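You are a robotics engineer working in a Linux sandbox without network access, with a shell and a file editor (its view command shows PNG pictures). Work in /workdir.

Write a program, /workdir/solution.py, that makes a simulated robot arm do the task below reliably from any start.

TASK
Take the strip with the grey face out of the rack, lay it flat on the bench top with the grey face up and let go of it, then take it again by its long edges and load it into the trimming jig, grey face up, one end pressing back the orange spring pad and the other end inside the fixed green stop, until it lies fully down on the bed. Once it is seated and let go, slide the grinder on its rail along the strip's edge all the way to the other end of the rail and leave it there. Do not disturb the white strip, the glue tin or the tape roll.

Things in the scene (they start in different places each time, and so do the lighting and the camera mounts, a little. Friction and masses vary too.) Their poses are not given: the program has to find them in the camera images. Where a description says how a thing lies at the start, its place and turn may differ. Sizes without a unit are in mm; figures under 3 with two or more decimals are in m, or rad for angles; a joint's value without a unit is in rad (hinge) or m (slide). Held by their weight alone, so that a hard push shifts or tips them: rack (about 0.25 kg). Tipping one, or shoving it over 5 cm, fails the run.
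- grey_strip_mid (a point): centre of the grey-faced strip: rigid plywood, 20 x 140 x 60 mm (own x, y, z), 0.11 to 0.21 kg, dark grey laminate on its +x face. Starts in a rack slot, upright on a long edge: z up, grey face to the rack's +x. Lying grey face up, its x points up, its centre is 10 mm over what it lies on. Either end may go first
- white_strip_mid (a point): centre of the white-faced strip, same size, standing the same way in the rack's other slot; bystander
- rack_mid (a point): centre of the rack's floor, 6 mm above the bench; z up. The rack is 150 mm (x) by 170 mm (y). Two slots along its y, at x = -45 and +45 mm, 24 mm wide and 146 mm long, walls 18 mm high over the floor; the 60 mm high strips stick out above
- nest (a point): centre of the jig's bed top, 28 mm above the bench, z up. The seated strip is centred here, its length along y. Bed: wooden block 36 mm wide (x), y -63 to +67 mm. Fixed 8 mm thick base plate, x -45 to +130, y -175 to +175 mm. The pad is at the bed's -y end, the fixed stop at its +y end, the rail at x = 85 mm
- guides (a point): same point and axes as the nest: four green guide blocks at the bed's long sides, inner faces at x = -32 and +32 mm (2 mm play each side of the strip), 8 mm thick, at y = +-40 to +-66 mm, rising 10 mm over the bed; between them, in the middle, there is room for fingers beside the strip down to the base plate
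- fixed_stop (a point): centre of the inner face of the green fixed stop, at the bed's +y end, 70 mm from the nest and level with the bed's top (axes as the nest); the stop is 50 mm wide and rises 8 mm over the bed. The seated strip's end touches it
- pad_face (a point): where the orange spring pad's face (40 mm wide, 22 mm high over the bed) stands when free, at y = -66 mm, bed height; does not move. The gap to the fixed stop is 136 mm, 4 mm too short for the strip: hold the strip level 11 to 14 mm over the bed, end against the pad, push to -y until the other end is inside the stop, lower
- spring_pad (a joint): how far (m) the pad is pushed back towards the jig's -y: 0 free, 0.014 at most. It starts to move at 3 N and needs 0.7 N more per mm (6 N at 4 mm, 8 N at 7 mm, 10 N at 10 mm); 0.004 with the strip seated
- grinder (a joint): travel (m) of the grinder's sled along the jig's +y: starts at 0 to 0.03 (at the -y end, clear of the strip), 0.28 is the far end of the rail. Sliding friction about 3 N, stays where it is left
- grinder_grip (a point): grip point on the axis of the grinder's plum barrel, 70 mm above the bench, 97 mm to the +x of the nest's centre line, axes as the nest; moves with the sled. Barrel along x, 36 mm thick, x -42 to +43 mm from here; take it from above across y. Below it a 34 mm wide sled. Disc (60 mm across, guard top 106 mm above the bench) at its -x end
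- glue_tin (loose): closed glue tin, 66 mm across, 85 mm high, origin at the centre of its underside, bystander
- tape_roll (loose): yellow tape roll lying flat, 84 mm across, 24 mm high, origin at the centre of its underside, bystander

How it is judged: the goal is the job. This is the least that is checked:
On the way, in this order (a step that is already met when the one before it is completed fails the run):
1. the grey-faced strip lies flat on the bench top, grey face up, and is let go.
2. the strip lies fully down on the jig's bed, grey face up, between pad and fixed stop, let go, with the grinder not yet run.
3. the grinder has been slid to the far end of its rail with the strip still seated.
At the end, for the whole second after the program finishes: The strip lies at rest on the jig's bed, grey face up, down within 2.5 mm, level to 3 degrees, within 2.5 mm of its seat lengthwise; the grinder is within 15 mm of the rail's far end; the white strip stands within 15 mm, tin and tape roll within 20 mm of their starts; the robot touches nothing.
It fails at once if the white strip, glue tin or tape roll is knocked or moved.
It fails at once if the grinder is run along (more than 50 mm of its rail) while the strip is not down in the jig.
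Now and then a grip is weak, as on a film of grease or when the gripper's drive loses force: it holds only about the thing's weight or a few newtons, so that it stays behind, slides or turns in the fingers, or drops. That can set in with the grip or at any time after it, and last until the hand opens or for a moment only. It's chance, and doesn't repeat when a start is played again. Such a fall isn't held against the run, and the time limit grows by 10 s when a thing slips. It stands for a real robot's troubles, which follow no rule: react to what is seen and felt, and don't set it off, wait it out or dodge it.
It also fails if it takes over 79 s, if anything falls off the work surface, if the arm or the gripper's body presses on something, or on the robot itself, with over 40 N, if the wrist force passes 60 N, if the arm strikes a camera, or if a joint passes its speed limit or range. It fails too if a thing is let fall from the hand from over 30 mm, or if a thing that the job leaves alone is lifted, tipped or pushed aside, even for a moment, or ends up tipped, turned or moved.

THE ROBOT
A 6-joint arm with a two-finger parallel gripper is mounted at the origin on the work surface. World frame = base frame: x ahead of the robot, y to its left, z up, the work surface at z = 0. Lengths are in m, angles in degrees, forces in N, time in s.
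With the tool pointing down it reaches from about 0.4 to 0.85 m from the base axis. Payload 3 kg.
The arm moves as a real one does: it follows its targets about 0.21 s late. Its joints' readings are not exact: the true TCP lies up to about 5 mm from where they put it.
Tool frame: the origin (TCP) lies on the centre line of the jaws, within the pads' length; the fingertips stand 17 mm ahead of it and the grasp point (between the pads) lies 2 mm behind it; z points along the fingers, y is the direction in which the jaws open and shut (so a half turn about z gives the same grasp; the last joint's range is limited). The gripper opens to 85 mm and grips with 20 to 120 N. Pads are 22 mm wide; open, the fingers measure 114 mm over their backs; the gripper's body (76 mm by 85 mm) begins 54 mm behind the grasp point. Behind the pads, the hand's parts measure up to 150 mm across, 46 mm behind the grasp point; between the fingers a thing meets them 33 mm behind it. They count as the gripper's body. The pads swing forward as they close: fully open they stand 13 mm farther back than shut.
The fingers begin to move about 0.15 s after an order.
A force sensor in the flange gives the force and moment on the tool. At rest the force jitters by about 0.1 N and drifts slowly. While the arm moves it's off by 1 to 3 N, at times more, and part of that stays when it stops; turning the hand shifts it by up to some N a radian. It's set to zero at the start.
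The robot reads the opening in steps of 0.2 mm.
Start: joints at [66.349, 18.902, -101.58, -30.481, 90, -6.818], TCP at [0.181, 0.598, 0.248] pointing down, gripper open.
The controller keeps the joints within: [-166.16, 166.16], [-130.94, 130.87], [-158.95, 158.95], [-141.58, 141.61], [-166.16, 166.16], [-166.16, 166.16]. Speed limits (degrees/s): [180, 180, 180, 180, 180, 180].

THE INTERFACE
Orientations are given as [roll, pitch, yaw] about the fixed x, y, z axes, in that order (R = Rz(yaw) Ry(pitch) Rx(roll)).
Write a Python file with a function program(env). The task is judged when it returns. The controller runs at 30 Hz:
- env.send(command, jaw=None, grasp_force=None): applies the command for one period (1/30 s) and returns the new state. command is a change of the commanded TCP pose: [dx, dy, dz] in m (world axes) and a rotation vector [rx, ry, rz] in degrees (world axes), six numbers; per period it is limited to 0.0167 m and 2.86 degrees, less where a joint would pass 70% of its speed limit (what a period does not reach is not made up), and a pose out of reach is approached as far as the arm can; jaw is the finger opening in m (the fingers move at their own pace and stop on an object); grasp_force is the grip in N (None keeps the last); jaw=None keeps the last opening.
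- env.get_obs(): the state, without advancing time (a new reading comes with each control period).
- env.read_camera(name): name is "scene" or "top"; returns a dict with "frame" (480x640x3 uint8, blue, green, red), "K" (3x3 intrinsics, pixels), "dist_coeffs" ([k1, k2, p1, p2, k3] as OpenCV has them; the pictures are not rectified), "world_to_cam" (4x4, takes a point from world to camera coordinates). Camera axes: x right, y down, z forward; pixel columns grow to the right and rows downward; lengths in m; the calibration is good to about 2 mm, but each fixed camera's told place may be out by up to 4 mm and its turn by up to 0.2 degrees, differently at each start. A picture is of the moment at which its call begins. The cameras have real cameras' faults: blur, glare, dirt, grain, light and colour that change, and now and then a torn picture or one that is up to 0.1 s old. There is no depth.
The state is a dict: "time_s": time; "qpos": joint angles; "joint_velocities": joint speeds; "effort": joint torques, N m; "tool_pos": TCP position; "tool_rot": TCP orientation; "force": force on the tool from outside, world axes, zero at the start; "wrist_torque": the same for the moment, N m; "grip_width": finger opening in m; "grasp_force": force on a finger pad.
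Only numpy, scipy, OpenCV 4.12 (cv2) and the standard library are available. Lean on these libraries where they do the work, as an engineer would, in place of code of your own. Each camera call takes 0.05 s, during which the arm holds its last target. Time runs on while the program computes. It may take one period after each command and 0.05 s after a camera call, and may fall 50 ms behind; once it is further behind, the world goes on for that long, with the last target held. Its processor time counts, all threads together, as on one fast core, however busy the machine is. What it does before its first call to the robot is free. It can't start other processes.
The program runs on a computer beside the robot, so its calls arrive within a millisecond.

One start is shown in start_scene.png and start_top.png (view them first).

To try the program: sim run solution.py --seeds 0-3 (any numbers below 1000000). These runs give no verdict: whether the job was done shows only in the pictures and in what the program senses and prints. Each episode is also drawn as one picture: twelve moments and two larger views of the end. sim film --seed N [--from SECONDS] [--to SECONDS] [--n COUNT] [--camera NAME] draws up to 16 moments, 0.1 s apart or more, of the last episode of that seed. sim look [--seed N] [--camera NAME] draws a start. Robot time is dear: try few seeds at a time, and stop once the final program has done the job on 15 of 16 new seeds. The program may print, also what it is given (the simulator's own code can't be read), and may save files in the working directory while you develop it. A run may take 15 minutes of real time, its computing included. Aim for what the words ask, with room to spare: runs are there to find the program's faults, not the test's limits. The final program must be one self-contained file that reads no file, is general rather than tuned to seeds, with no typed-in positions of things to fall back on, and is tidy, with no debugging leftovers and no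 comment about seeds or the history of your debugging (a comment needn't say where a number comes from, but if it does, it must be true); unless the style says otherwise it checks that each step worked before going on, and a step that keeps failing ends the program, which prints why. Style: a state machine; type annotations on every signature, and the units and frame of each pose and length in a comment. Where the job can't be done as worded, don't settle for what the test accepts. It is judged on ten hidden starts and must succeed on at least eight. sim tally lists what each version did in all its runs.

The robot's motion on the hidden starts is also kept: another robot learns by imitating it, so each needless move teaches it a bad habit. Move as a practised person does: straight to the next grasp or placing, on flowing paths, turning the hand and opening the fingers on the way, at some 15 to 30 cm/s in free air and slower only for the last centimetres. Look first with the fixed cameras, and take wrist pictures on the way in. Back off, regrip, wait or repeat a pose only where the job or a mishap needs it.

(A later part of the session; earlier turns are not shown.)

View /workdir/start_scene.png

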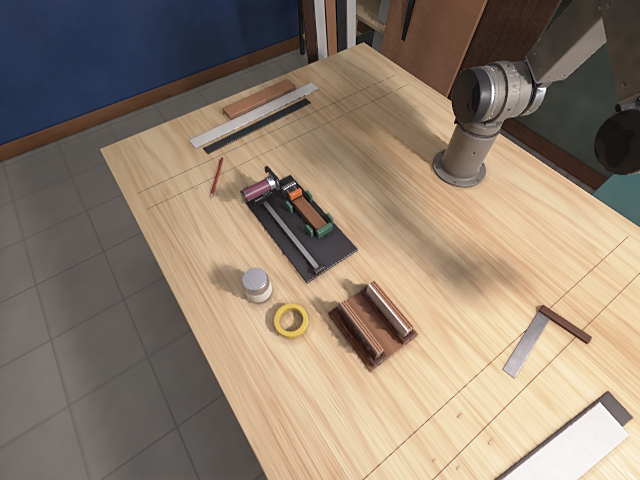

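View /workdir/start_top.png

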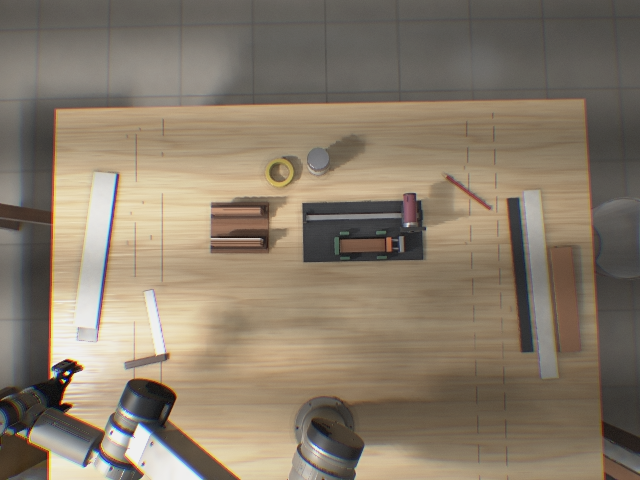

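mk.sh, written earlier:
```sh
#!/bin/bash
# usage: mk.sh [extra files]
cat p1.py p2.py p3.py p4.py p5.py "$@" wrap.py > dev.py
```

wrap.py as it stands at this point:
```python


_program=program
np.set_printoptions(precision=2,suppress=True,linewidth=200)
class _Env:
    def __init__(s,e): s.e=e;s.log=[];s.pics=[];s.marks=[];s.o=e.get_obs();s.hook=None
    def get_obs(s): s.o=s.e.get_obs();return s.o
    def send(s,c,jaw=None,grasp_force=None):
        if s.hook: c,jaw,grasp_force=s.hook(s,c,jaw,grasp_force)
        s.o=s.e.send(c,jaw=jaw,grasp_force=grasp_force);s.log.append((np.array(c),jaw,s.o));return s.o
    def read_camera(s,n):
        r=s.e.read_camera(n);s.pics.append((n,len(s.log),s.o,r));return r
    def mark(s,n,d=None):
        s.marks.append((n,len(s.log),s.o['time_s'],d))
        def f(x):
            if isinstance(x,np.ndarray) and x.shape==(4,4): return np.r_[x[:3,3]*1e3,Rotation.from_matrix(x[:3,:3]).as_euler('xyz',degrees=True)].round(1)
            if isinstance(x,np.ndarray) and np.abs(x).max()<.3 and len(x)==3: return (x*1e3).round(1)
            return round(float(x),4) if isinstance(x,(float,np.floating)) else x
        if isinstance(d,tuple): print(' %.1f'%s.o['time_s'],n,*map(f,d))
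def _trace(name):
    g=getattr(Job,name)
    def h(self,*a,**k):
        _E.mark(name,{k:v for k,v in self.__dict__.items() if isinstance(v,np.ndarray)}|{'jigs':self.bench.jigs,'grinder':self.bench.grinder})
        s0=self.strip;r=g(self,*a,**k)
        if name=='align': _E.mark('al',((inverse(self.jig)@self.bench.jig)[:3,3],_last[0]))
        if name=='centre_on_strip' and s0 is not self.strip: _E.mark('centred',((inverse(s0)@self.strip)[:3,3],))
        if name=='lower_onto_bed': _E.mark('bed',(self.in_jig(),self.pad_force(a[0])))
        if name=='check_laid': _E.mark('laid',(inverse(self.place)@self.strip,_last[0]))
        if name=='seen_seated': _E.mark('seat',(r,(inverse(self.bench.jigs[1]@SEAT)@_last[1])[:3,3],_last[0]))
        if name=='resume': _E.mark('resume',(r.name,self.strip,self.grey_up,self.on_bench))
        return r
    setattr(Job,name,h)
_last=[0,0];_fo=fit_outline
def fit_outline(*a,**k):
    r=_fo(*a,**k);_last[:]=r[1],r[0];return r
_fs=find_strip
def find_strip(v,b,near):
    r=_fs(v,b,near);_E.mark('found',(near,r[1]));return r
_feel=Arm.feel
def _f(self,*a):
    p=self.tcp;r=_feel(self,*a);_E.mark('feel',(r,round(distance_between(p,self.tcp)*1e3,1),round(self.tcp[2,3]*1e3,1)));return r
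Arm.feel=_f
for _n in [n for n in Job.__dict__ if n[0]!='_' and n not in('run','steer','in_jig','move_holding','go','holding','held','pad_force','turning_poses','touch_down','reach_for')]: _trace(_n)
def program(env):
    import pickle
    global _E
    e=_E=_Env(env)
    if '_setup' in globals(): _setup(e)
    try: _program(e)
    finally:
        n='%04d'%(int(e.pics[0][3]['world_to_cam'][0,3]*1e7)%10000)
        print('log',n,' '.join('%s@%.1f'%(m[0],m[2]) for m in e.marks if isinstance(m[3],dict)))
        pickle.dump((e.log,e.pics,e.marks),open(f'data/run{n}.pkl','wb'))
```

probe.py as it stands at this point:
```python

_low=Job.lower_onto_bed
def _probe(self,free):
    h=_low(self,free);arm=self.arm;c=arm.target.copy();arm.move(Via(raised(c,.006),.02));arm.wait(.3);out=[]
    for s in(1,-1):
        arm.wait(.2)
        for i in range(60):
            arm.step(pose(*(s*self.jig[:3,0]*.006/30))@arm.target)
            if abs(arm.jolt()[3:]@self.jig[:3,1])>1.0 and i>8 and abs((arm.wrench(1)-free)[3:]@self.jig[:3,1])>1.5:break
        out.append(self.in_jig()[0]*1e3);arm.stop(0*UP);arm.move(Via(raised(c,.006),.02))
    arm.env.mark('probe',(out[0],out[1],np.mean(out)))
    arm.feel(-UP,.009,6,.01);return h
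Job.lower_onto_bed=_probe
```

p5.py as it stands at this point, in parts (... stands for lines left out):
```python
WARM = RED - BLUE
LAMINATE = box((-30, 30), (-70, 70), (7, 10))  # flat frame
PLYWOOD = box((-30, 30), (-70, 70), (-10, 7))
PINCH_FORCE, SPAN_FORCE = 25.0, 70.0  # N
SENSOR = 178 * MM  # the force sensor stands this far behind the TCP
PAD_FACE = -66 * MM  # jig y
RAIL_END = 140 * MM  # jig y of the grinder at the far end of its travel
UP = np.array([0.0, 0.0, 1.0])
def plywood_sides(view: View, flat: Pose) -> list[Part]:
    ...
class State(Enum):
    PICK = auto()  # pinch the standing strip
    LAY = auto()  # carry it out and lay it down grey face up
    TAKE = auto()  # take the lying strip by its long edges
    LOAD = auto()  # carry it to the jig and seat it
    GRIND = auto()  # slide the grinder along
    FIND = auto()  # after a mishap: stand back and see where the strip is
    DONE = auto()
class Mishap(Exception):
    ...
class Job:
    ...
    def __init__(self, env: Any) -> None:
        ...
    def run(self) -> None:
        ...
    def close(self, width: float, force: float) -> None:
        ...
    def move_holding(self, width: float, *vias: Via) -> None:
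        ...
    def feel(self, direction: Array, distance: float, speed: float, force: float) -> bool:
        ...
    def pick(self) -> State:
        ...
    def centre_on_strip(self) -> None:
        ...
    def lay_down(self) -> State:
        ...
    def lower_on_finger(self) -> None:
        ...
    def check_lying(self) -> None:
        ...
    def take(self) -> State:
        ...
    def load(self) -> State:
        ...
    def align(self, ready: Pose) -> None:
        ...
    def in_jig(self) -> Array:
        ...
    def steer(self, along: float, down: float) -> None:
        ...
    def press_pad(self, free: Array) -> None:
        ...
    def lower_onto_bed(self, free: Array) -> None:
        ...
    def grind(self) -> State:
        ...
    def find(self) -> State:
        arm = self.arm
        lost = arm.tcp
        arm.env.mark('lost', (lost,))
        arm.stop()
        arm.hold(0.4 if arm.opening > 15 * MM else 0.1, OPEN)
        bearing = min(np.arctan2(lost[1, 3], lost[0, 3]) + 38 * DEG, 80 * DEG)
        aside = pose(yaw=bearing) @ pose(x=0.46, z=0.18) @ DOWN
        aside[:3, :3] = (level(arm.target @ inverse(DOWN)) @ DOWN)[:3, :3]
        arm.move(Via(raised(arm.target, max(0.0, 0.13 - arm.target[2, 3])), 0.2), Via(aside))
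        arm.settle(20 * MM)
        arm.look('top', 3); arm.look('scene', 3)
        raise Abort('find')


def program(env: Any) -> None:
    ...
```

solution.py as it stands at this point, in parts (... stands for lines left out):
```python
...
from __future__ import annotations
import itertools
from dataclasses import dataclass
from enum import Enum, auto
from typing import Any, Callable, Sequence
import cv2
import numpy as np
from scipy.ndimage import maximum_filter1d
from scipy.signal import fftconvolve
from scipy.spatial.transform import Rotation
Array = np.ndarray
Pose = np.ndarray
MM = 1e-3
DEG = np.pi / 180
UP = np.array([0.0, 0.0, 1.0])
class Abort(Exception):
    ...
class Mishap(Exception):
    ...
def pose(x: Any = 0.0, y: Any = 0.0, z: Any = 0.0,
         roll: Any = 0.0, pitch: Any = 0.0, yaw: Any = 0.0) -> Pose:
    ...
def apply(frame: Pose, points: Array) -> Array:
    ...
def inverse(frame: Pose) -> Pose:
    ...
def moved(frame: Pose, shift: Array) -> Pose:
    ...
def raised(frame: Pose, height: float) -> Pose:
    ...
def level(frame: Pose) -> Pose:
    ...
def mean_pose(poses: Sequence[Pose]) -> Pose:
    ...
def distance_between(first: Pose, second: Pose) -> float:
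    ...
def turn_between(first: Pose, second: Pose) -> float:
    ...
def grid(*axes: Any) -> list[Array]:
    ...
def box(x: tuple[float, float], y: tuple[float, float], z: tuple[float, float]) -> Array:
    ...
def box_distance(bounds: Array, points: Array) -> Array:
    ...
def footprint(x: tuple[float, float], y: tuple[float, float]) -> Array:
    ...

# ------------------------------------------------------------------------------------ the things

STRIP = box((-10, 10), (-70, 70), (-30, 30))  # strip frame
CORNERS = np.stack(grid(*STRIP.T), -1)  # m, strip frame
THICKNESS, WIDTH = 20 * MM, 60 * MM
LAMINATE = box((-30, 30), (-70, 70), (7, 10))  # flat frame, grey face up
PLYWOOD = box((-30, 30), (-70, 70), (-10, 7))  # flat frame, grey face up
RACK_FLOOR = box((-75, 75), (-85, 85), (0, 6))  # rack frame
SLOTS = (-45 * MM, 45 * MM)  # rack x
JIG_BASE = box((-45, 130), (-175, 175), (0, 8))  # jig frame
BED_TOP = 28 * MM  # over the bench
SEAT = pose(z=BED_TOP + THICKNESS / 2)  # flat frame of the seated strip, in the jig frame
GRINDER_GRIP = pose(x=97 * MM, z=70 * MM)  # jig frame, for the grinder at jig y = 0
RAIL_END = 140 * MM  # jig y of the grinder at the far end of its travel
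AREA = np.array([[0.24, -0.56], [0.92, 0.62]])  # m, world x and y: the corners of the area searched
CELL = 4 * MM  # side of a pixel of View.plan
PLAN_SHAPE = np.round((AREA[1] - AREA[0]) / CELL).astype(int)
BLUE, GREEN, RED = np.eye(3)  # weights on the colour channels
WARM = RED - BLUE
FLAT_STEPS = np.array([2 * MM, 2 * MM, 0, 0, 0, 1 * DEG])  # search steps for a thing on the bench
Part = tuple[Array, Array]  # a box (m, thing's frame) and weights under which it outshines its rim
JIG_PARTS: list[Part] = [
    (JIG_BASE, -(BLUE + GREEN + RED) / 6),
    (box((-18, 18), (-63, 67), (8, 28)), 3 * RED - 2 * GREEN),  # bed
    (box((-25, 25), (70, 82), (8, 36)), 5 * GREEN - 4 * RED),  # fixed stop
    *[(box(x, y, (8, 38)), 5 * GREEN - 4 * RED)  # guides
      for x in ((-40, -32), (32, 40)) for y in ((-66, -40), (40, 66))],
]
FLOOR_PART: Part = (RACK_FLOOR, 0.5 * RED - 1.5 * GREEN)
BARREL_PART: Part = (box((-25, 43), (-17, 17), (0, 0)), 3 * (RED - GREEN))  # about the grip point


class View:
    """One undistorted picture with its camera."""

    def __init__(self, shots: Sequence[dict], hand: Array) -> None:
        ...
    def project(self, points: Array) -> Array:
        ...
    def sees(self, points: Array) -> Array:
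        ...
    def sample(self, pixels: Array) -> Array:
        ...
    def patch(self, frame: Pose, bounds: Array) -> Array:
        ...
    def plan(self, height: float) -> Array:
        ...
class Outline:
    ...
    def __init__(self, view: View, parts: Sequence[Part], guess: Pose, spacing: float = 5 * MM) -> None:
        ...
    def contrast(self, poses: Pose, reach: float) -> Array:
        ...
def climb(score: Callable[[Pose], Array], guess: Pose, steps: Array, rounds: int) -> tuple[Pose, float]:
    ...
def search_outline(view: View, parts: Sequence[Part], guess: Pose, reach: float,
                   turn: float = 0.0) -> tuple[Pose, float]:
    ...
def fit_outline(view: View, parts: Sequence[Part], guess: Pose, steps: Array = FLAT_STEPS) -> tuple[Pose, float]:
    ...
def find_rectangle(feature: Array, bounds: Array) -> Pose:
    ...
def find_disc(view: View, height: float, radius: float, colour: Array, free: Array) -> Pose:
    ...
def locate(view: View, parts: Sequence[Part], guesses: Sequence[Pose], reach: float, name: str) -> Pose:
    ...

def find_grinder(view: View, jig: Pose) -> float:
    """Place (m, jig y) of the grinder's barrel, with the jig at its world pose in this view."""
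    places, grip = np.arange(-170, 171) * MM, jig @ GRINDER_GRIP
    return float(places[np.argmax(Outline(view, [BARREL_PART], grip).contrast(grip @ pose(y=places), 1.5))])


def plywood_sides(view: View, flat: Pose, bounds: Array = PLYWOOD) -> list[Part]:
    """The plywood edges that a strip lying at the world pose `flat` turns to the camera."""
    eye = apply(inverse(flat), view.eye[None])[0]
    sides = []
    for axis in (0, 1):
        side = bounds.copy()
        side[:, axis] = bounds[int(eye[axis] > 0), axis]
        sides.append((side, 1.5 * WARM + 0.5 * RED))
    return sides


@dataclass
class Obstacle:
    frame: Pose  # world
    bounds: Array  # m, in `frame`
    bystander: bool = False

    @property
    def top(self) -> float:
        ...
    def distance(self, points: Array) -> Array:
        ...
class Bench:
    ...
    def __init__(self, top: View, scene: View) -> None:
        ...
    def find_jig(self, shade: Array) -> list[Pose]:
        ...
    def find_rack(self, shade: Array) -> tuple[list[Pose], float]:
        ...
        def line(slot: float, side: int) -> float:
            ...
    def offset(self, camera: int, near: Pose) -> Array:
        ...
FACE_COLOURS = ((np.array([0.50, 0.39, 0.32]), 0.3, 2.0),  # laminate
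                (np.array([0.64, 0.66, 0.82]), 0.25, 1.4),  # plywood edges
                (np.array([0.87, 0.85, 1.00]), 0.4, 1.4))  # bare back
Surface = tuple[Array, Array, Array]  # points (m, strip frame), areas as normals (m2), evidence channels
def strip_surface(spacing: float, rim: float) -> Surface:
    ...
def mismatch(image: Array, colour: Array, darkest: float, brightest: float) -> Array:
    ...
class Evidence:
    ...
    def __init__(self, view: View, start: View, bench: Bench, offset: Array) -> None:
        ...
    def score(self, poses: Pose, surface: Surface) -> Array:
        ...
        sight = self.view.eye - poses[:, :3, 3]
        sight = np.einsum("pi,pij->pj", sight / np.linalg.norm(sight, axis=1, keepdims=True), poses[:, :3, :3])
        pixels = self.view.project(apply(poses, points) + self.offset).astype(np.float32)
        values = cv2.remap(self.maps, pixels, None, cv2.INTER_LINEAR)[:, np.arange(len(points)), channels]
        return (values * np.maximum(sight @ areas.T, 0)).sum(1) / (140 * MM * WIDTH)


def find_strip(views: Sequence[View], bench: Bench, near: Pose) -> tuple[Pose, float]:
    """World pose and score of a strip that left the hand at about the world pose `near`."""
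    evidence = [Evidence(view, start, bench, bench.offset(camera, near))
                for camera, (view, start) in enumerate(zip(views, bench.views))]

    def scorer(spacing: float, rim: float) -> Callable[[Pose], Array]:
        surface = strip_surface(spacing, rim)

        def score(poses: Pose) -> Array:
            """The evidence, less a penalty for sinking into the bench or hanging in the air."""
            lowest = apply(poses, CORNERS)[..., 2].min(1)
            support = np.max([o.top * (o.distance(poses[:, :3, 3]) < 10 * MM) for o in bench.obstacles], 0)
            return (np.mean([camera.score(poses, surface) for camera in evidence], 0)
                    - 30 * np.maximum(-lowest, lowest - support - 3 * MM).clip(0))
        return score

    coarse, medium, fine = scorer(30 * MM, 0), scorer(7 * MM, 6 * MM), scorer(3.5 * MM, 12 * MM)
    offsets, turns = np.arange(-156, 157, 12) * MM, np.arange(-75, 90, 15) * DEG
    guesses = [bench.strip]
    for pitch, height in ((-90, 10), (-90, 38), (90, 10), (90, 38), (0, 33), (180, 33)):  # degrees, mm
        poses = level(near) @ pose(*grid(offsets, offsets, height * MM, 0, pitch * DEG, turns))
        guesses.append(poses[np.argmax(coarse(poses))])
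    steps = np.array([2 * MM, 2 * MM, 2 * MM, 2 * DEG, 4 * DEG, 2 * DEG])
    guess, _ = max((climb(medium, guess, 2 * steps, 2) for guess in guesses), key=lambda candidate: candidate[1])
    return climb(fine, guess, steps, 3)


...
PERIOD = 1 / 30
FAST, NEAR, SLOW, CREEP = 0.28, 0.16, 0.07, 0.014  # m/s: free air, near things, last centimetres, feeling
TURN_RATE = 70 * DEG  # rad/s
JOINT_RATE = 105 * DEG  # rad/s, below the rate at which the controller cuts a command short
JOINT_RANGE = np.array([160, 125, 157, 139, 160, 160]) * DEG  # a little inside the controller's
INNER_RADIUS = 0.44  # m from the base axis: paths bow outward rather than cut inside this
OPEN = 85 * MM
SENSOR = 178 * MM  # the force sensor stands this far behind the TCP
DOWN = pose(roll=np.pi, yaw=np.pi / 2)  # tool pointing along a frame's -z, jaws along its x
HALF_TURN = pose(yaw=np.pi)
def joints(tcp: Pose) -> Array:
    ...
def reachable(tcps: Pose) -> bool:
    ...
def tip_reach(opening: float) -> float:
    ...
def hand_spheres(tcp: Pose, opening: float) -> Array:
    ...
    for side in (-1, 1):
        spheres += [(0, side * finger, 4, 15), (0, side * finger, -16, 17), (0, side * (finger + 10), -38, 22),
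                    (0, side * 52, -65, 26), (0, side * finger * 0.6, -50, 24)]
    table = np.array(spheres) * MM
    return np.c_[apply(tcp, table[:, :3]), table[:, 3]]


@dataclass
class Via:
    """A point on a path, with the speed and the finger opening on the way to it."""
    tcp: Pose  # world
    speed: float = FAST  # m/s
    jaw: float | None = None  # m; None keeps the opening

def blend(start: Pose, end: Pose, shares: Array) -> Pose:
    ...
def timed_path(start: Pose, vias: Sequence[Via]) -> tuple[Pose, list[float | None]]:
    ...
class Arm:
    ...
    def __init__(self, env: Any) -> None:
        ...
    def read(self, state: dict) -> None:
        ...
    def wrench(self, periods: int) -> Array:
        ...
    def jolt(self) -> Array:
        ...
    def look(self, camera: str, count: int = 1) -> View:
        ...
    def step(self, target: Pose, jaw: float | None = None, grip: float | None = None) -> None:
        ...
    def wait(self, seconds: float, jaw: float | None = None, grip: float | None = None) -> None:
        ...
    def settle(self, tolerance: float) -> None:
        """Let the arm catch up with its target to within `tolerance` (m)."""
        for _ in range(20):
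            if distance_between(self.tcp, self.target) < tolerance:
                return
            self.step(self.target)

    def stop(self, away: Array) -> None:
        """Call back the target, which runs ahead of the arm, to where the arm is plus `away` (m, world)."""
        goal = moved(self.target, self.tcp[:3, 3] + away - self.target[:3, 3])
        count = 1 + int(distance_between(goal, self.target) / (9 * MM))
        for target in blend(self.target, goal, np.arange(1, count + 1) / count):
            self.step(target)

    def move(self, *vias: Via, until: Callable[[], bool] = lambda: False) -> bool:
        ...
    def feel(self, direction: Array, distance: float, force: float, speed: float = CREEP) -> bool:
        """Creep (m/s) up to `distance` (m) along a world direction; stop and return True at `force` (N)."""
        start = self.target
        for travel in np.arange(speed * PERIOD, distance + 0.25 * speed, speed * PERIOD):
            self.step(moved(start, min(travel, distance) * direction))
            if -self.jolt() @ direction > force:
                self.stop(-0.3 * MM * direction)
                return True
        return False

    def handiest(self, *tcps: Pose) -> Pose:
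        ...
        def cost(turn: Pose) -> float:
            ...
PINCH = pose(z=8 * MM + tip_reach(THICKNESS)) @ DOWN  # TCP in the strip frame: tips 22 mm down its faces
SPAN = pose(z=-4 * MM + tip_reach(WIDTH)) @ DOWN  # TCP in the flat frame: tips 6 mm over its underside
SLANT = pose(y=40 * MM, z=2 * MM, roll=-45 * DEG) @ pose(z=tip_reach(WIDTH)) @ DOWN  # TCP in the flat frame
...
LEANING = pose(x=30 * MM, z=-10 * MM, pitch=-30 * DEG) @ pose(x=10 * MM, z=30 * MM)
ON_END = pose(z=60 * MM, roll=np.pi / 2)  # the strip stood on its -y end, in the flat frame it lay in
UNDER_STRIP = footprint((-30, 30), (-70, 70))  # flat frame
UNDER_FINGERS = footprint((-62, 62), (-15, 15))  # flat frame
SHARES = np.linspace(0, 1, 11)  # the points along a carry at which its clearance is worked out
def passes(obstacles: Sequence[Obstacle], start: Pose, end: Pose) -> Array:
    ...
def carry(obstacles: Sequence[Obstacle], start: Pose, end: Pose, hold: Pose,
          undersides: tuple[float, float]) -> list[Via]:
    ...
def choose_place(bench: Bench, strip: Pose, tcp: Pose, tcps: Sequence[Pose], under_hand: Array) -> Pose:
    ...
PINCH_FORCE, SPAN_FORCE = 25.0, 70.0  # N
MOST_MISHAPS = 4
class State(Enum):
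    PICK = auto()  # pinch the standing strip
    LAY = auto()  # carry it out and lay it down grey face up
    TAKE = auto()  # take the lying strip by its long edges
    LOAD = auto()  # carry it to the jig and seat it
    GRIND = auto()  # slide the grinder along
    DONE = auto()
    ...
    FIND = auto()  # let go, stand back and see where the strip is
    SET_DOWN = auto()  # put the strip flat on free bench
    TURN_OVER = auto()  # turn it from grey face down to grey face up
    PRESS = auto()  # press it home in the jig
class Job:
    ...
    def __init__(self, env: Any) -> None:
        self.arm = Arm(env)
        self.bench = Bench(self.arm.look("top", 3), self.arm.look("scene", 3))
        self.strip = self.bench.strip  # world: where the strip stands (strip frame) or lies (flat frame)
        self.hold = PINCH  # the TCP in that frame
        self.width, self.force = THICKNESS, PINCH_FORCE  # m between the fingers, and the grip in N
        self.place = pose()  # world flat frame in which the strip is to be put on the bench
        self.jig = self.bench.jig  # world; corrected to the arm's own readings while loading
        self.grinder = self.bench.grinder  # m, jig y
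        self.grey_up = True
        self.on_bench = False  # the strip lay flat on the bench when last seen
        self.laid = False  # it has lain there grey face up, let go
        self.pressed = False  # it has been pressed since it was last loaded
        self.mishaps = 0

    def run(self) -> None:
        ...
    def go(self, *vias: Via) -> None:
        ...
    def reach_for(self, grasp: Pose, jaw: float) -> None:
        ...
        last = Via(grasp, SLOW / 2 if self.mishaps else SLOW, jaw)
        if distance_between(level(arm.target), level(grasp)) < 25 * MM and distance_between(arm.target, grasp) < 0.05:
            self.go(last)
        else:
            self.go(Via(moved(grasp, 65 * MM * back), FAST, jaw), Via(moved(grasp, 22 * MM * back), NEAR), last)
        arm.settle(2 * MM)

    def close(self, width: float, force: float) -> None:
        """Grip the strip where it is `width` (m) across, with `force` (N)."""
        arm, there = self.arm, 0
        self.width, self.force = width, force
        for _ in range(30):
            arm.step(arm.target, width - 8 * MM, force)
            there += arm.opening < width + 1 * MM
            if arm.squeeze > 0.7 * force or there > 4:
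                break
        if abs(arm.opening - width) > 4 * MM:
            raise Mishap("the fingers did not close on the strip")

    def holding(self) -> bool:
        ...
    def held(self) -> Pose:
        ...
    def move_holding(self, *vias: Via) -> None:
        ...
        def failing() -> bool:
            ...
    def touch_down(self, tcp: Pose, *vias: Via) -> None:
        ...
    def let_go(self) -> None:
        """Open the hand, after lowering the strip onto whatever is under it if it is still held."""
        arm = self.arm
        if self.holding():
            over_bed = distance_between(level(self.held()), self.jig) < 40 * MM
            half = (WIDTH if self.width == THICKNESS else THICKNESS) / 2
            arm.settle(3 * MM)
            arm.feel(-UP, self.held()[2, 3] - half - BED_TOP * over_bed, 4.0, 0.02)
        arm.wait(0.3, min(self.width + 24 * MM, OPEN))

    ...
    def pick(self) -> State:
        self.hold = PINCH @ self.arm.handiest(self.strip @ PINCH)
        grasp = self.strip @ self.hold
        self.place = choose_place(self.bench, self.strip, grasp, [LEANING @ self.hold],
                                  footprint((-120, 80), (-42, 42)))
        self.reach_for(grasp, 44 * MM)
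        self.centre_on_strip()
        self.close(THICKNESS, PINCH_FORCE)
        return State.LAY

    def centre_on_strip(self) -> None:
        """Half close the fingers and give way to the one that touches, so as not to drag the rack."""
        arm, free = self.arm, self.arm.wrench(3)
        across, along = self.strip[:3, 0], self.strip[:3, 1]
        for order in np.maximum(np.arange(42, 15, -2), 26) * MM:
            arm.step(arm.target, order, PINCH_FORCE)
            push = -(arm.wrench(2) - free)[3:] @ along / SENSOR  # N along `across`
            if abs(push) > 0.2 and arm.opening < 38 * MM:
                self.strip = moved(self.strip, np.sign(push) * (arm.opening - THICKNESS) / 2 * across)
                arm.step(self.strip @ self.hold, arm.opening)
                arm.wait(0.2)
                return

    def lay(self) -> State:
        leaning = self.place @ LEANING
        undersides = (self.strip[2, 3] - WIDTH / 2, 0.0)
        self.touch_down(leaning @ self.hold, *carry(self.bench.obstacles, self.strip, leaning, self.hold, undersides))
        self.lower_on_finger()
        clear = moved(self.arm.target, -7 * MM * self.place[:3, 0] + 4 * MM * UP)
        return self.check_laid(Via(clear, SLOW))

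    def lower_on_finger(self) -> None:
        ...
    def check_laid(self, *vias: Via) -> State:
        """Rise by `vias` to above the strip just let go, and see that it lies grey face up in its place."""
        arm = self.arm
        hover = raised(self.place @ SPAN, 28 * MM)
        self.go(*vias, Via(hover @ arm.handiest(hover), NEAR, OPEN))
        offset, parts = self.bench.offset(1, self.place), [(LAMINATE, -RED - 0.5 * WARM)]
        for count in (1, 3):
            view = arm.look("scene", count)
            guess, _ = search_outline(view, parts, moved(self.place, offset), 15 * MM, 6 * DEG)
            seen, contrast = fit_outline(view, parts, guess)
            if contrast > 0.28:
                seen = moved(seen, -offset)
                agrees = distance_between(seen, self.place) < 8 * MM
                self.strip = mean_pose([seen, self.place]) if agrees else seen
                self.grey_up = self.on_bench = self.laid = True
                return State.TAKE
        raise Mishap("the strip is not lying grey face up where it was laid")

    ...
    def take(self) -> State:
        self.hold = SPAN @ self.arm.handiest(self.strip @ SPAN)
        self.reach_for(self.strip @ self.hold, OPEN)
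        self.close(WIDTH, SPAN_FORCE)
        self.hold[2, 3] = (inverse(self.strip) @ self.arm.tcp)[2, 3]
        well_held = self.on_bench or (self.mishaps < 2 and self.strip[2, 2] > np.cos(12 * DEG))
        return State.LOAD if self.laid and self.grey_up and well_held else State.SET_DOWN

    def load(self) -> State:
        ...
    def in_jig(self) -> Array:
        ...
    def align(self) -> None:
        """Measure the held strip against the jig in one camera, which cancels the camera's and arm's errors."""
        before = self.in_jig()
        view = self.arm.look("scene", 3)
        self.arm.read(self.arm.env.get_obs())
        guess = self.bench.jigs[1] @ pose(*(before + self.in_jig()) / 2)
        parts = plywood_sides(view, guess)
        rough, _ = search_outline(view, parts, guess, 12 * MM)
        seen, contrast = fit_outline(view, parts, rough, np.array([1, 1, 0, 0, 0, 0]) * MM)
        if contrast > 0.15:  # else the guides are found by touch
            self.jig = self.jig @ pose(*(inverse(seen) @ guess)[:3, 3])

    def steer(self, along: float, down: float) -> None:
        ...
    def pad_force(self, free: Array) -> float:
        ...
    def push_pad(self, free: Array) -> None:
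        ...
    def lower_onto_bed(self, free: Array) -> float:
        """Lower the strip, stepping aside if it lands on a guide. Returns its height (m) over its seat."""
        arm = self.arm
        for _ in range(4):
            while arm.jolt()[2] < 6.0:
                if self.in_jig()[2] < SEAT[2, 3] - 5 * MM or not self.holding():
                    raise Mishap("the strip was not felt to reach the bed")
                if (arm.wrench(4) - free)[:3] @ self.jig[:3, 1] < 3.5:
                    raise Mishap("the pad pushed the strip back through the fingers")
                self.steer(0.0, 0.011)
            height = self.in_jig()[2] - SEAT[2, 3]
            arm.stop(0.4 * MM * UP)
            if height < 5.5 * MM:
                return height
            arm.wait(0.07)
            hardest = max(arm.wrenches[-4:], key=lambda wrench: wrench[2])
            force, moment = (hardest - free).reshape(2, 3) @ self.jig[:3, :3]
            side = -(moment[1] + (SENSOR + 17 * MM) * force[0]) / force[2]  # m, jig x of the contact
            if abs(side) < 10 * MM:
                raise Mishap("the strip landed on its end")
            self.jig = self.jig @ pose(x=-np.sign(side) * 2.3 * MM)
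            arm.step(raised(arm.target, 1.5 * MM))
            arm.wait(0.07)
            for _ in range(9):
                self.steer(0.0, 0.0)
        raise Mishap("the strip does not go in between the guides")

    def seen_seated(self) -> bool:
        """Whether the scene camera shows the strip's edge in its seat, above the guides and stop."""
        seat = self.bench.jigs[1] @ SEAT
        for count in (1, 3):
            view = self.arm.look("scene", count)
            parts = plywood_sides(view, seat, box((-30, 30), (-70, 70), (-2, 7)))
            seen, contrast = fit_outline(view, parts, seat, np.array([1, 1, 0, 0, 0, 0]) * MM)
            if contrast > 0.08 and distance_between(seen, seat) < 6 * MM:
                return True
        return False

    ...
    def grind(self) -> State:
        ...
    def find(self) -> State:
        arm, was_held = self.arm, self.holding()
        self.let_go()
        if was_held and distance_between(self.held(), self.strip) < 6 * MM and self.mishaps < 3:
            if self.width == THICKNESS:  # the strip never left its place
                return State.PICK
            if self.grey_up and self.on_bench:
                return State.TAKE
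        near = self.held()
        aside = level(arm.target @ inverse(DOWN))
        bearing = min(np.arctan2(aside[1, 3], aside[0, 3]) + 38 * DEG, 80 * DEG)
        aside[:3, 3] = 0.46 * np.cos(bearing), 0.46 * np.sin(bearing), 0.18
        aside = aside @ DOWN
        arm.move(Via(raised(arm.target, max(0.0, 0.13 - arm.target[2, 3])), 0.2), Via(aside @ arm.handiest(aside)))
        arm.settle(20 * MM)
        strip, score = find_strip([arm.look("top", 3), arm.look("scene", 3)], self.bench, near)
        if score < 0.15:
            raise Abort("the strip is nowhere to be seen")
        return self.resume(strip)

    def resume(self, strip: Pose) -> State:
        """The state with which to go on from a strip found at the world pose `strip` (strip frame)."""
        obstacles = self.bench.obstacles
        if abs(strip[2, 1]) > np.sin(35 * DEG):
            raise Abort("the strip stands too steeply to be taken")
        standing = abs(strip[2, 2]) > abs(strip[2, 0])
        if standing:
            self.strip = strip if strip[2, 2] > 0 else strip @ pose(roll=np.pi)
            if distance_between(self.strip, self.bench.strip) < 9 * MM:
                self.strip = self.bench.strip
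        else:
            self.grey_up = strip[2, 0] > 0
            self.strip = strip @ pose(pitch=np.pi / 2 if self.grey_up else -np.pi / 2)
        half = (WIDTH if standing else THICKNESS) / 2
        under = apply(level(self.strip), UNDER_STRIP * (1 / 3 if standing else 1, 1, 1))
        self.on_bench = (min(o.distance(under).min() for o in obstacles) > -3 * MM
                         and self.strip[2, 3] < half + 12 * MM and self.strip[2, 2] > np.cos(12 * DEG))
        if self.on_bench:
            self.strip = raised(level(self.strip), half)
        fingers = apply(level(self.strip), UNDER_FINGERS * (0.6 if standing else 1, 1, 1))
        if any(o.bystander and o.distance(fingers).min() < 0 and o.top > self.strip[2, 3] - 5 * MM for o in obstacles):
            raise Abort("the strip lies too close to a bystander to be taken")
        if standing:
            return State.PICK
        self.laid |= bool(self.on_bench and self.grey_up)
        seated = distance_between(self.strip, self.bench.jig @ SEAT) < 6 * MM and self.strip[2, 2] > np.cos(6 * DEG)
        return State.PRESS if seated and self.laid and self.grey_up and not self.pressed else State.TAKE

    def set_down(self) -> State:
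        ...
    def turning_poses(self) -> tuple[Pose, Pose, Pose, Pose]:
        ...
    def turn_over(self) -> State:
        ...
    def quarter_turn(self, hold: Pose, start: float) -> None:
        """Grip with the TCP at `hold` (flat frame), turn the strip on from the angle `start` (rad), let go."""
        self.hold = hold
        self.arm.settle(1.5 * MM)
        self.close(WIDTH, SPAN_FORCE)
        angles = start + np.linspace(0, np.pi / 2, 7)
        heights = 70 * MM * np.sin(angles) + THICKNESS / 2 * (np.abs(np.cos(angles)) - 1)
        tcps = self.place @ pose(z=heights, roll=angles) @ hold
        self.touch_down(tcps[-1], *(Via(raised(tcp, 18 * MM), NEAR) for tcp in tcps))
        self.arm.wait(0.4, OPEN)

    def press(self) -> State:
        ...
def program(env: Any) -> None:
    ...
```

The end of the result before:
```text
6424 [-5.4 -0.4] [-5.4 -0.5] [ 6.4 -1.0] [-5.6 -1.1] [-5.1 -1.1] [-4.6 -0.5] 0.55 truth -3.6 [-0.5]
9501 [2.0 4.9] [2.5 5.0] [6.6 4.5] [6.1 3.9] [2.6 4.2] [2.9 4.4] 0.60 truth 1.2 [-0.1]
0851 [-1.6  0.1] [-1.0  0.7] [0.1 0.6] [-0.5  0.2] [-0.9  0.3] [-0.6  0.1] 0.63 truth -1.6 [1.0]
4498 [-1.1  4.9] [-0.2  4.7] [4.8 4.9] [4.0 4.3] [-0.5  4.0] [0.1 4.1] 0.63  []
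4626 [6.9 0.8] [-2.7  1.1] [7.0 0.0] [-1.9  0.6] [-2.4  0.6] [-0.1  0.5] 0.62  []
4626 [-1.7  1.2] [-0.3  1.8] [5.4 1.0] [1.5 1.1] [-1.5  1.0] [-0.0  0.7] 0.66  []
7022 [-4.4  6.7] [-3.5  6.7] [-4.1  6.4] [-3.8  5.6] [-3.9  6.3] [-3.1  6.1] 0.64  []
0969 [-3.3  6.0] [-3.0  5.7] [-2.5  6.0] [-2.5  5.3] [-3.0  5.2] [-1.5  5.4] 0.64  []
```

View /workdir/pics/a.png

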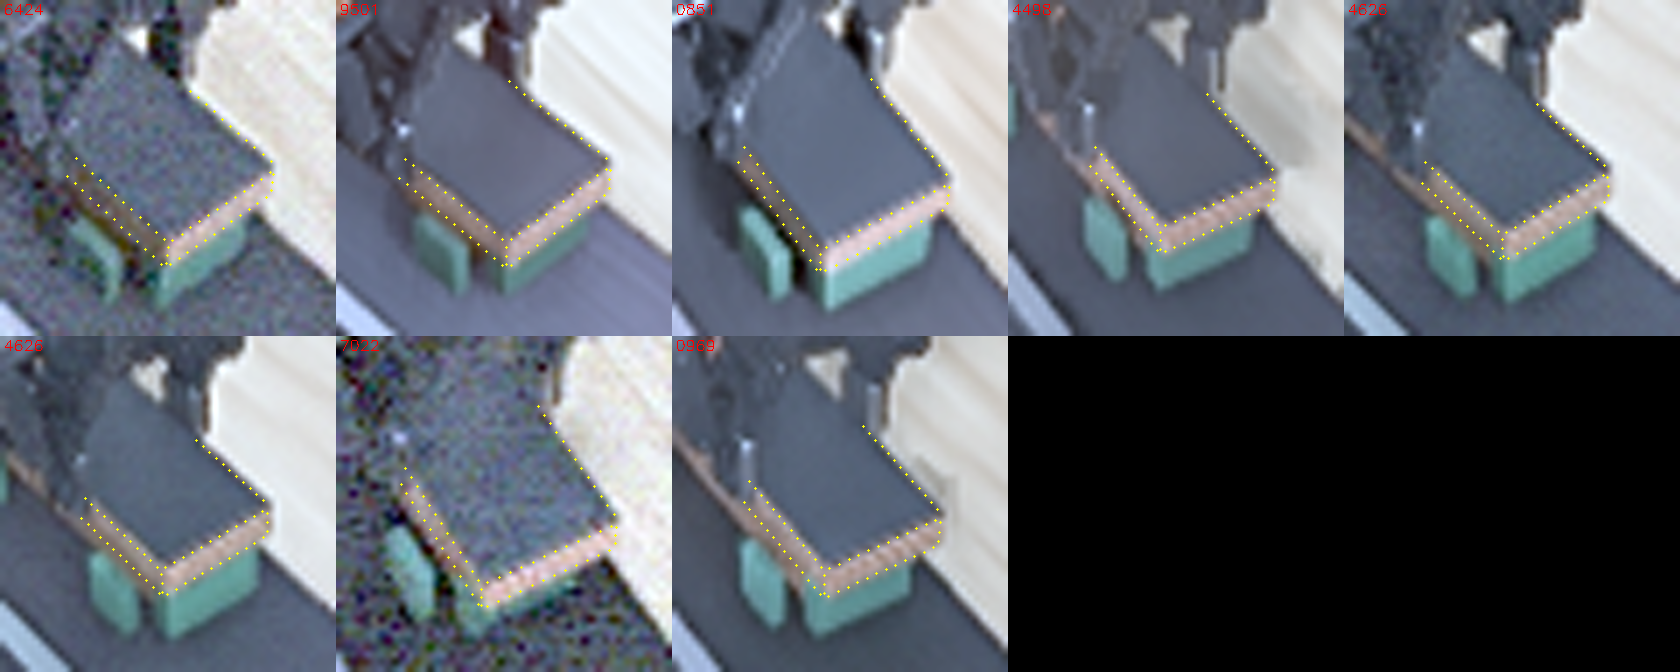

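```bash
cd /workdir; python3 - <<'E'
s=open('solution.py').read()
def rep(a,b,c=1):
    global s
    assert s.count(a)>=1,a
    s=s.replace(a,b)
def between(a,b,new):
    global s
    i=s.index(a);j=s.index(b,i);s=s[:i]+new+s[j:]
between("def plywood_sides","@dataclass\nclass Obstacle",'''def fit_laminate(view: View, guess: Pose, reach: float) -> tuple[Array, float]:
    """Shift (m, flat frame) of the grey face from the world pose `guess`, within `reach` (m), and its contrast.

    Every shift is tried, because the jig's own edges lie close to the strip's.
    """
    outline = Outline(view, [LAMINATE_PART], guess, 3 * MM)
    offsets = np.arange(-reach, reach, 1.2 * MM)
    poses = guess @ pose(*grid(offsets, offsets))
    seen, contrast = climb(lambda shifted: outline.contrast(shifted, 0.9),
                           poses[np.argmax(outline.contrast(poses, 0.9))], np.array([1, 1, 0, 0, 0, 0]) * MM / 2, 3)
    return (inverse(guess) @ seen)[:3, 3], contrast


''')
rep("BARREL_PART: Part","LAMINATE_PART: Part = (LAMINATE, -0.5 * RED - WARM)\nBARREL_PART: Part")
rep("PLYWOOD = box((-30, 30), (-70, 70), (-10, 7))  # flat frame, grey face up\n","")
between("        parts = plywood_sides(view, guess)","    def steer",'''        error, contrast = fit_laminate(view, guess, 13 * MM)
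        if contrast > 0.12:  # else the guides are found by touch
            self.jig = self.jig @ pose(*-error)

''')
between("        seat = self.bench.jigs[1] @ SEAT\n        for count","    # ----",'''        for count in (1, 3):
            error, contrast = fit_laminate(self.arm.look("scene", count), self.bench.jigs[1] @ SEAT, 10 * MM)
            if contrast > 0.08 and np.abs(error).max() < 4.5 * MM:
                return True
        return False

''')
rep("the strip's edge in its seat, above the guides and stop.","the grey face in its seat.")
# stop / strike guard
between("    def stop(self","    def feel",'''    def stop(self) -> None:
        """Call back the target, which runs ahead of the arm, to where the arm is."""
        goal = moved(self.target, (self.tcp - self.target)[:3, 3])
        count = 1 + int(distance_between(goal, self.target) / (9 * MM))
        for target in blend(self.target, goal, np.arange(1, count + 1) / count):
            self.step(target)

    def ease_off(self, direction: Array) -> None:
        """On contact along a world direction, call the target back to just short of the arm."""
        lead = (self.target - self.tcp)[:3, 3] @ direction
        self.step(moved(self.target, -(lead + 0.6 * MM) * direction))

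    def move(self, *vias: Via, until: Callable[[], bool] = lambda: False) -> bool:
        """Follow a flowing path. Break off and return True if `until` holds or the hand strikes something."""
        for tick, (target, jaw) in enumerate(zip(*timed_path(self.target, vias))):
            self.step(target, jaw)
            struck = tick > 16 and np.linalg.norm(self.jolt()) > 14  # at first, an earlier contact unloads
            if struck or until():
                self.stop()
                return True
        return False

''')
rep("self.stop(-0.3 * MM * direction)","self.ease_off(direction)")
rep("arm.stop(0.4 * MM * UP)","arm.ease_off(-UP)")
between("            self.jig = self.jig @ pose(x=-np.sign(side)","        raise Mishap(\"the strip does not go in",'''            self.jig = self.jig @ pose(x=self.in_jig()[0] - np.sign(side) * 2.5 * MM)
            arm.step(raised(arm.target, 3 * MM))
            for _ in range(30):
                self.steer(0.0, 0.0)
                x, _, z = self.in_jig() - SEAT[:3, 3]
                if abs(x) < 0.6 * MM and z > height + 1 * MM:
                    break
''')
# centring
between("    def centre_on_strip","    def lay(self","")
rep("    def close(self",'''    def centre_on_strip(self, width: float) -> None:
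        """Nearly close on the strip, `width` (m) across, and give way to a finger that touches it.

        An off-centre grip would drag along whatever the strip stands in.
        """
        arm, free = self.arm, self.arm.wrench(3)
        across, along = self.strip[:3, 0], self.strip[:3, 1]
        for gap in np.maximum(np.arange(22, -5, -2), 6) * MM:
            arm.step(arm.target, width + gap, PINCH_FORCE)
            push = -(arm.wrench(2) - free)[3:] @ along / SENSOR  # N along `across`
            if abs(push) > 0.2 and arm.opening < width + 18 * MM:
                self.strip = moved(self.strip, np.sign(push) * (arm.opening - width) / 2 * across)
                arm.step(self.strip @ self.hold, arm.opening)
                arm.wait(0.2)
                return

    def close(self''')
rep("self.centre_on_strip()","self.centre_on_strip(THICKNESS)")
rep("""        self.close(WIDTH, SPAN_FORCE)
        self.hold[2, 3]""","""        if not self.on_bench:
            self.centre_on_strip(WIDTH)
        self.close(WIDTH, SPAN_FORCE)
        self.hold[2, 3]""")
between("        arm, was_held = self.arm","        near = self.held()",'''        arm = self.arm
        if self.holding() and distance_between(self.held(), self.strip) < 12 * MM and self.mishaps < 3:
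            arm.move(Via(raised(self.strip @ self.hold, 1 * MM), 0.03))  # the strip has hardly left its place
            arm.wait(0.3, self.width + 24 * MM)
            if self.width == THICKNESS or self.on_bench:
                return State.PICK if self.width == THICKNESS else State.TAKE
        self.let_go()
''')
rep("""        strip, score = find_strip([arm.look("top", 3), arm.look("scene", 3)], self.bench, near)
""","""        views = [arm.look("top", 3), arm.look("scene", 3)]
        if not self.laid and still_in_slot(views, self.bench):
            return self.resume(self.bench.strip)
        strip, score = find_strip(views, self.bench, near)
""")
rep("def find_strip(",'''def still_in_slot(views: Sequence[View], bench: Bench) -> bool:
    """Whether the strip's place in the rack looks as it did at the start."""
    along = np.arange(-70, 71, 4)
    points = np.hstack([grid(np.arange(-14, 15, 2), along, 30), grid(10, along, np.arange(0, 30, 6))]).T * MM
    likeness = []
    for camera, (view, start) in enumerate(zip(views, bench.views)):
        poses = moved(bench.strip, bench.offset(camera, bench.strip)) @ pose(x=np.array([0, -3, -1.5, 1.5, 3]) * MM)
        pixels = view.project(apply(poses, points))
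        likeness.append(np.corrcoef(start.sample(pixels[:1]).ravel(), view.sample(pixels).reshape(5, -1))[0, 1:].max())
    return bool(np.mean(likeness) > 0.91)


def find_strip(''')
between("            self.strip = strip if strip[2, 2] > 0","        else:\n            self.grey_up",'''            self.strip = raised(level(strip if strip[2, 2] > 0 else strip @ pose(roll=np.pi)), strip[2, 3])
            if distance_between(self.strip, self.bench.strip) < 30 * MM:  # in or on its slot, facing as before
                self.strip[:3, :3] = self.bench.strip[:3, :3]
''')
rep("""        offset, parts = self.bench.offset(1, self.place), [(LAMINATE, -RED - 0.5 * WARM)]""","""        offset, parts = self.bench.offset(1, self.place), [LAMINATE_PART]""")
rep("if contrast > 0.28:","if contrast > 0.22:")
open('solution.py','w').write(s)
s=open('wrap.py').read()
rep("_fs=find_strip","_fl=fit_laminate\ndef fit_laminate(*a):\n    r=_fl(*a);_last[:]=r[1],r[0];return r\n_fs=find_strip")
rep("(inverse(self.bench.jigs[1]@SEAT)@_last[1])[:3,3]","_last[1]")
open('wrap.py','w').write(s)
s=open('probe.py').read()
rep("arm.stop(0*UP)","arm.stop()");rep("range(60)","range(70)")
open('probe.py','w').write(s)
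E
./mk.sh probe.py; sim run dev.py --seeds 12-17 | grep -v drawn
```

```text
seed 12: stopped at 15.72 s: the program stopped with an error, or used up its computing time (15.72 s, 0.29 s of it while the program computed)
  peaks (forces smoothed over 0.04 s; joint_speed as a share of its limit): {'wrist_N': 20.52, 'joint_speed': 0.39}
  printed:
    Traceback (most recent call last):
      File "/workdir/dev.py", line 1279, in program
        try: _program(e)
             ~~~~~~~~^^^
      File "/workdir/dev.py", line 1211, in program
        Job(env).run()
        ~~~~~~~~~~~~^^
      File "/workdir/dev.py", line 825, in run
        state = steps[state]()
      File "/workdir/dev.py", line 1251, in h
        s0=self.strip;r=g(self,*a,**k)
                        ~^^^^^^^^^^^^^
      File "/workdir/dev.py", line 989, in load
        height = self.lower_onto_bed(free)
      File "/workdir/dev.py", line 1251, in h
        s0=self.strip;r=g(self,*a,**k)
                        ~^^^^^^^^^^^^^
      File "/workdir/dev.py", line 1223, in _probe
        if abs(arm.jolt()[3:]@self.jig[:3,1])>1.0 and i>8 and abs((arm.wrench(1)-free)[3:]@self.jig[:3,1])>1.5:break
               ~~~~~~~~~~~~~~^~~~~~~~~~~~~~~
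    ValueError: matmul: Input operand 1 has a mismatch in its core dimension 0, with gufunc signature (n?,k),(k,m?)->(n?,m?) (size 3 is different from 0)
     6.2 feel True 6.2 52.8
     8.0 laid [-0.6 -0.5  0.   0.   0.   0. ] 0.4941
     12.4 al [-1.2  3.8  0. ] 0.4924
    log 4498 pick@0.0 centre_on_strip@3.1 close@3.5 lay@3.8 lower_on_finger@6.2 check_laid@7.1 take@8.0 close@9.0 load@9.3 align@12.3 push_pad@12.4 lower_onto_bed@13.4
seed 13: stopped at 16.13 s: the program stopped with an error, or used up its computing time (16.13 s, 0.27 s of it while the program computed)
  peaks (forces smoothed over 0.04 s; joint_speed as a share of its limit): {'wrist_N': 22.42, 'joint_speed': 0.56}
  printed:
    Traceback (most recent call last):
      File "/workdir/dev.py", line 1279, in program
        try: _program(e)
             ~~~~~~~~^^^
      File "/workdir/dev.py", line 1211, in program
        Job(env).run()
        ~~~~~~~~~~~~^^
      File "/workdir/dev.py", line 825, in run
        state = steps[state]()
      File "/workdir/dev.py", line 1251, in h
        s0=self.strip;r=g(self,*a,**k)
                        ~^^^^^^^^^^^^^
      File "/workdir/dev.py", line 989, in load
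        height = self.lower_onto_bed(free)
      File "/workdir/dev.py", line 1251, in h
        s0=self.strip;r=g(self,*a,**k)
                        ~^^^^^^^^^^^^^
      File "/workdir/dev.py", line 1223, in _probe
        if abs(arm.jolt()[3:]@self.jig[:3,1])>1.0 and i>8 and abs((arm.wrench(1)-free)[3:]@self.jig[:3,1])>1.5:break
               ~~~~~~~~~~~~~~^~~~~~~~~~~~~~~
    ValueError: matmul: Input operand 1 has a mismatch in its core dimension 0, with gufunc signature (n?,k),(k,m?)->(n?,m?) (size 3 is different from 0)
     6.6 feel True 7.0 52.5
     8.6 laid [-0.6  0.3  0.   0.   0.   0.2] 0.4842
     12.9 al [-2.7  0.8  0. ] 0.5548
    log 4626 pick@0.0 centre_on_strip@3.3 close@3.8 lay@4.0 lower_on_finger@6.6 check_laid@7.5 take@8.6 close@9.5 load@9.9 align@12.7 push_pad@12.9 lower_onto_bed@13.7
seed 14: stopped at 15.75 s: the program stopped with an error, or used up its computing time (15.75 s, 0.25 s of it while the program computed)
  peaks (forces smoothed over 0.04 s; joint_speed as a share of its limit): {'wrist_N': 21.68, 'joint_speed': 0.52}
  printed:
    Traceback (most recent call last):
      File "/workdir/dev.py", line 1279, in program
        try: _program(e)
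             ~~~~~~~~^^^
      File "/workdir/dev.py", line 1211, in program
        Job(env).run()
        ~~~~~~~~~~~~^^
      File "/workdir/dev.py", line 825, in run
        state = steps[state]()
      File "/workdir/dev.py", line 1251, in h
        s0=self.strip;r=g(self,*a,**k)
                        ~^^^^^^^^^^^^^
      File "/workdir/dev.py", line 989, in load
        height = self.lower_onto_bed(free)
      File "/workdir/dev.py", line 1251, in h
        s0=self.strip;r=g(self,*a,**k)
                        ~^^^^^^^^^^^^^
      File "/workdir/dev.py", line 1223, in _probe
        if abs(arm.jolt()[3:]@self.jig[:3,1])>1.0 and i>8 and abs((arm.wrench(1)-free)[3:]@self.jig[:3,1])>1.5:break
               ~~~~~~~~~~~~~~^~~~~~~~~~~~~~~
    ValueError: matmul: Input operand 1 has a mismatch in its core dimension 0, with gufunc signature (n?,k),(k,m?)->(n?,m?) (size 3 is different from 0)
     4.0 centred [ 6.4 -0.   0. ]
     6.9 feel True 6.6 53.0
     8.8 laid [-7.1 -7.3  0.   0.   0.   0.4] 0.5132
     12.4 al [-4.2  6.2  0. ] 0.5093
    log 7022 pick@0.0 centre_on_strip@3.4 close@4.0 lay@4.2 lower_on_finger@6.9 check_laid@7.8 take@8.8 close@9.8 load@10.1 align@12.2 push_pad@12.4 lower_onto_bed@13.4
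seed 15: stopped at 15.87 s: the program stopped with an error, or used up its computing time (15.87 s, 0.27 s of it while the program computed)
  peaks (forces smoothed over 0.04 s; joint_speed as a share of its limit): {'wrist_N': 22.36, 'joint_speed': 0.44}
  printed:
    Traceback (most recent call last):
      File "/workdir/dev.py", line 1279, in program
        try: _program(e)
             ~~~~~~~~^^^
      File "/workdir/dev.py", line 1211, in program
        Job(env).run()
        ~~~~~~~~~~~~^^
      File "/workdir/dev.py", line 825, in run
        state = steps[state]()
      File "/workdir/dev.py", line 1251, in h
        s0=self.strip;r=g(self,*a,**k)
                        ~^^^^^^^^^^^^^
      File "/workdir/dev.py", line 989, in load
        height = self.lower_onto_bed(free)
      File "/workdir/dev.py", line 1251, in h
        s0=self.strip;r=g(self,*a,**k)
                        ~^^^^^^^^^^^^^
      File "/workdir/dev.py", line 1223, in _probe
        if abs(arm.jolt()[3:]@self.jig[:3,1])>1.0 and i>8 and abs((arm.wrench(1)-free)[3:]@self.jig[:3,1])>1.5:break
               ~~~~~~~~~~~~~~^~~~~~~~~~~~~~~
    ValueError: matmul: Input operand 1 has a mismatch in its core dimension 0, with gufunc signature (n?,k),(k,m?)->(n?,m?) (size 3 is different from 0)
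     4.1 centred [3. 0. 0.]
     6.9 feel True 5.8 53.7
     8.7 laid [-1.5 -2.8  0.   0.   0.   0.3] 0.5256
     12.6 al [-3.3  4.8  0. ] 0.5239
    log 0969 pick@0.0 centre_on_strip@3.4 close@4.1 lay@4.4 lower_on_finger@6.9 check_laid@7.8 take@8.7 close@9.7 load@10.0 align@12.4 push_pad@12.6 lower_onto_bed@13.6
seed 16: stopped at 16.03 s: the program stopped with an error, or used up its computing time (16.03 s, 0.13 s of it while the program computed)
  peaks (forces smoothed over 0.04 s; joint_speed as a share of its limit): {'wrist_N': 21.3, 'joint_speed': 0.5}
  printed:
    Traceback (most recent call last):
      File "/workdir/dev.py", line 1279, in program
        try: _program(e)
             ~~~~~~~~^^^
      File "/workdir/dev.py", line 1211, in program
        Job(env).run()
        ~~~~~~~~~~~~^^
      File "/workdir/dev.py", line 825, in run
        state = steps[state]()
      File "/workdir/dev.py", line 1251, in h
        s0=self.strip;r=g(self,*a,**k)
                        ~^^^^^^^^^^^^^
      File "/workdir/dev.py", line 989, in load
        height = self.lower_onto_bed(free)
      File "/workdir/dev.py", line 1251, in h
        s0=self.strip;r=g(self,*a,**k)
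                        ~^^^^^^^^^^^^^
      File "/workdir/dev.py", line 1223, in _probe
        if abs(arm.jolt()[3:]@self.jig[:3,1])>1.0 and i>8 and abs((arm.wrench(1)-free)[3:]@self.jig[:3,1])>1.5:break
               ~~~~~~~~~~~~~~^~~~~~~~~~~~~~~
    ValueError: matmul: Input operand 1 has a mismatch in its core dimension 0, with gufunc signature (n?,k),(k,m?)->(n?,m?) (size 3 is different from 0)
     4.2 centred [3.4 0.  0. ]
     6.8 feel True 4.8 54.7
     8.6 laid [-0.6 -0.8  0.   0.   0.   0.3] 0.3211
     12.7 al [-3.8  2.1  0. ] 0.4701
    log 2380 pick@0.0 centre_on_strip@3.6 close@4.2 lay@4.5 lower_on_finger@6.8 check_laid@7.7 take@8.6 close@9.6 load@9.9 align@12.5 push_pad@12.7 lower_onto_bed@13.6
seed 17: stopped at 15.72 s: the program stopped with an error, or used up its computing time (15.72 s, 0.16 s of it while the program computed)
  peaks (forces smoothed over 0.04 s; joint_speed as a share of its limit): {'wrist_N': 19.91, 'joint_speed': 0.44}
  printed:
    Traceback (most recent call last):
      File "/workdir/dev.py", line 1279, in program
        try: _program(e)
             ~~~~~~~~^^^
      File "/workdir/dev.py", line 1211, in program
        Job(env).run()
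        ~~~~~~~~~~~~^^
      File "/workdir/dev.py", line 825, in run
        state = steps[state]()
      File "/workdir/dev.py", line 1251, in h
        s0=self.strip;r=g(self,*a,**k)
                        ~^^^^^^^^^^^^^
      File "/workdir/dev.py", line 989, in load
        height = self.lower_onto_bed(free)
      File "/workdir/dev.py", line 1251, in h
        s0=self.strip;r=g(self,*a,**k)
                        ~^^^^^^^^^^^^^
      File "/workdir/dev.py", line 1223, in _probe
        if abs(arm.jolt()[3:]@self.jig[:3,1])>1.0 and i>8 and abs((arm.wrench(1)-free)[3:]@self.jig[:3,1])>1.5:break
               ~~~~~~~~~~~~~~^~~~~~~~~~~~~~~
    ValueError: matmul: Input operand 1 has a mismatch in its core dimension 0, with gufunc signature (n?,k),(k,m?)->(n?,m?) (size 3 is different from 0)
     4.2 centred [ 3. -0.  0.]
     7.1 feel True 6.0 53.1
     8.9 laid [-0.4 -2.5  0.   0.   0.   0.4] 0.4643
     12.5 al [-3.1  3.2  0. ] 0.5141
    log 6134 pick@0.0 centre_on_strip@3.5 close@4.2 lay@4.4 lower_on_finger@7.1 check_laid@8.0 take@8.9 close@9.9 load@10.2 align@12.3 push_pad@12.5 lower_onto_bed@13.4
6 run
```

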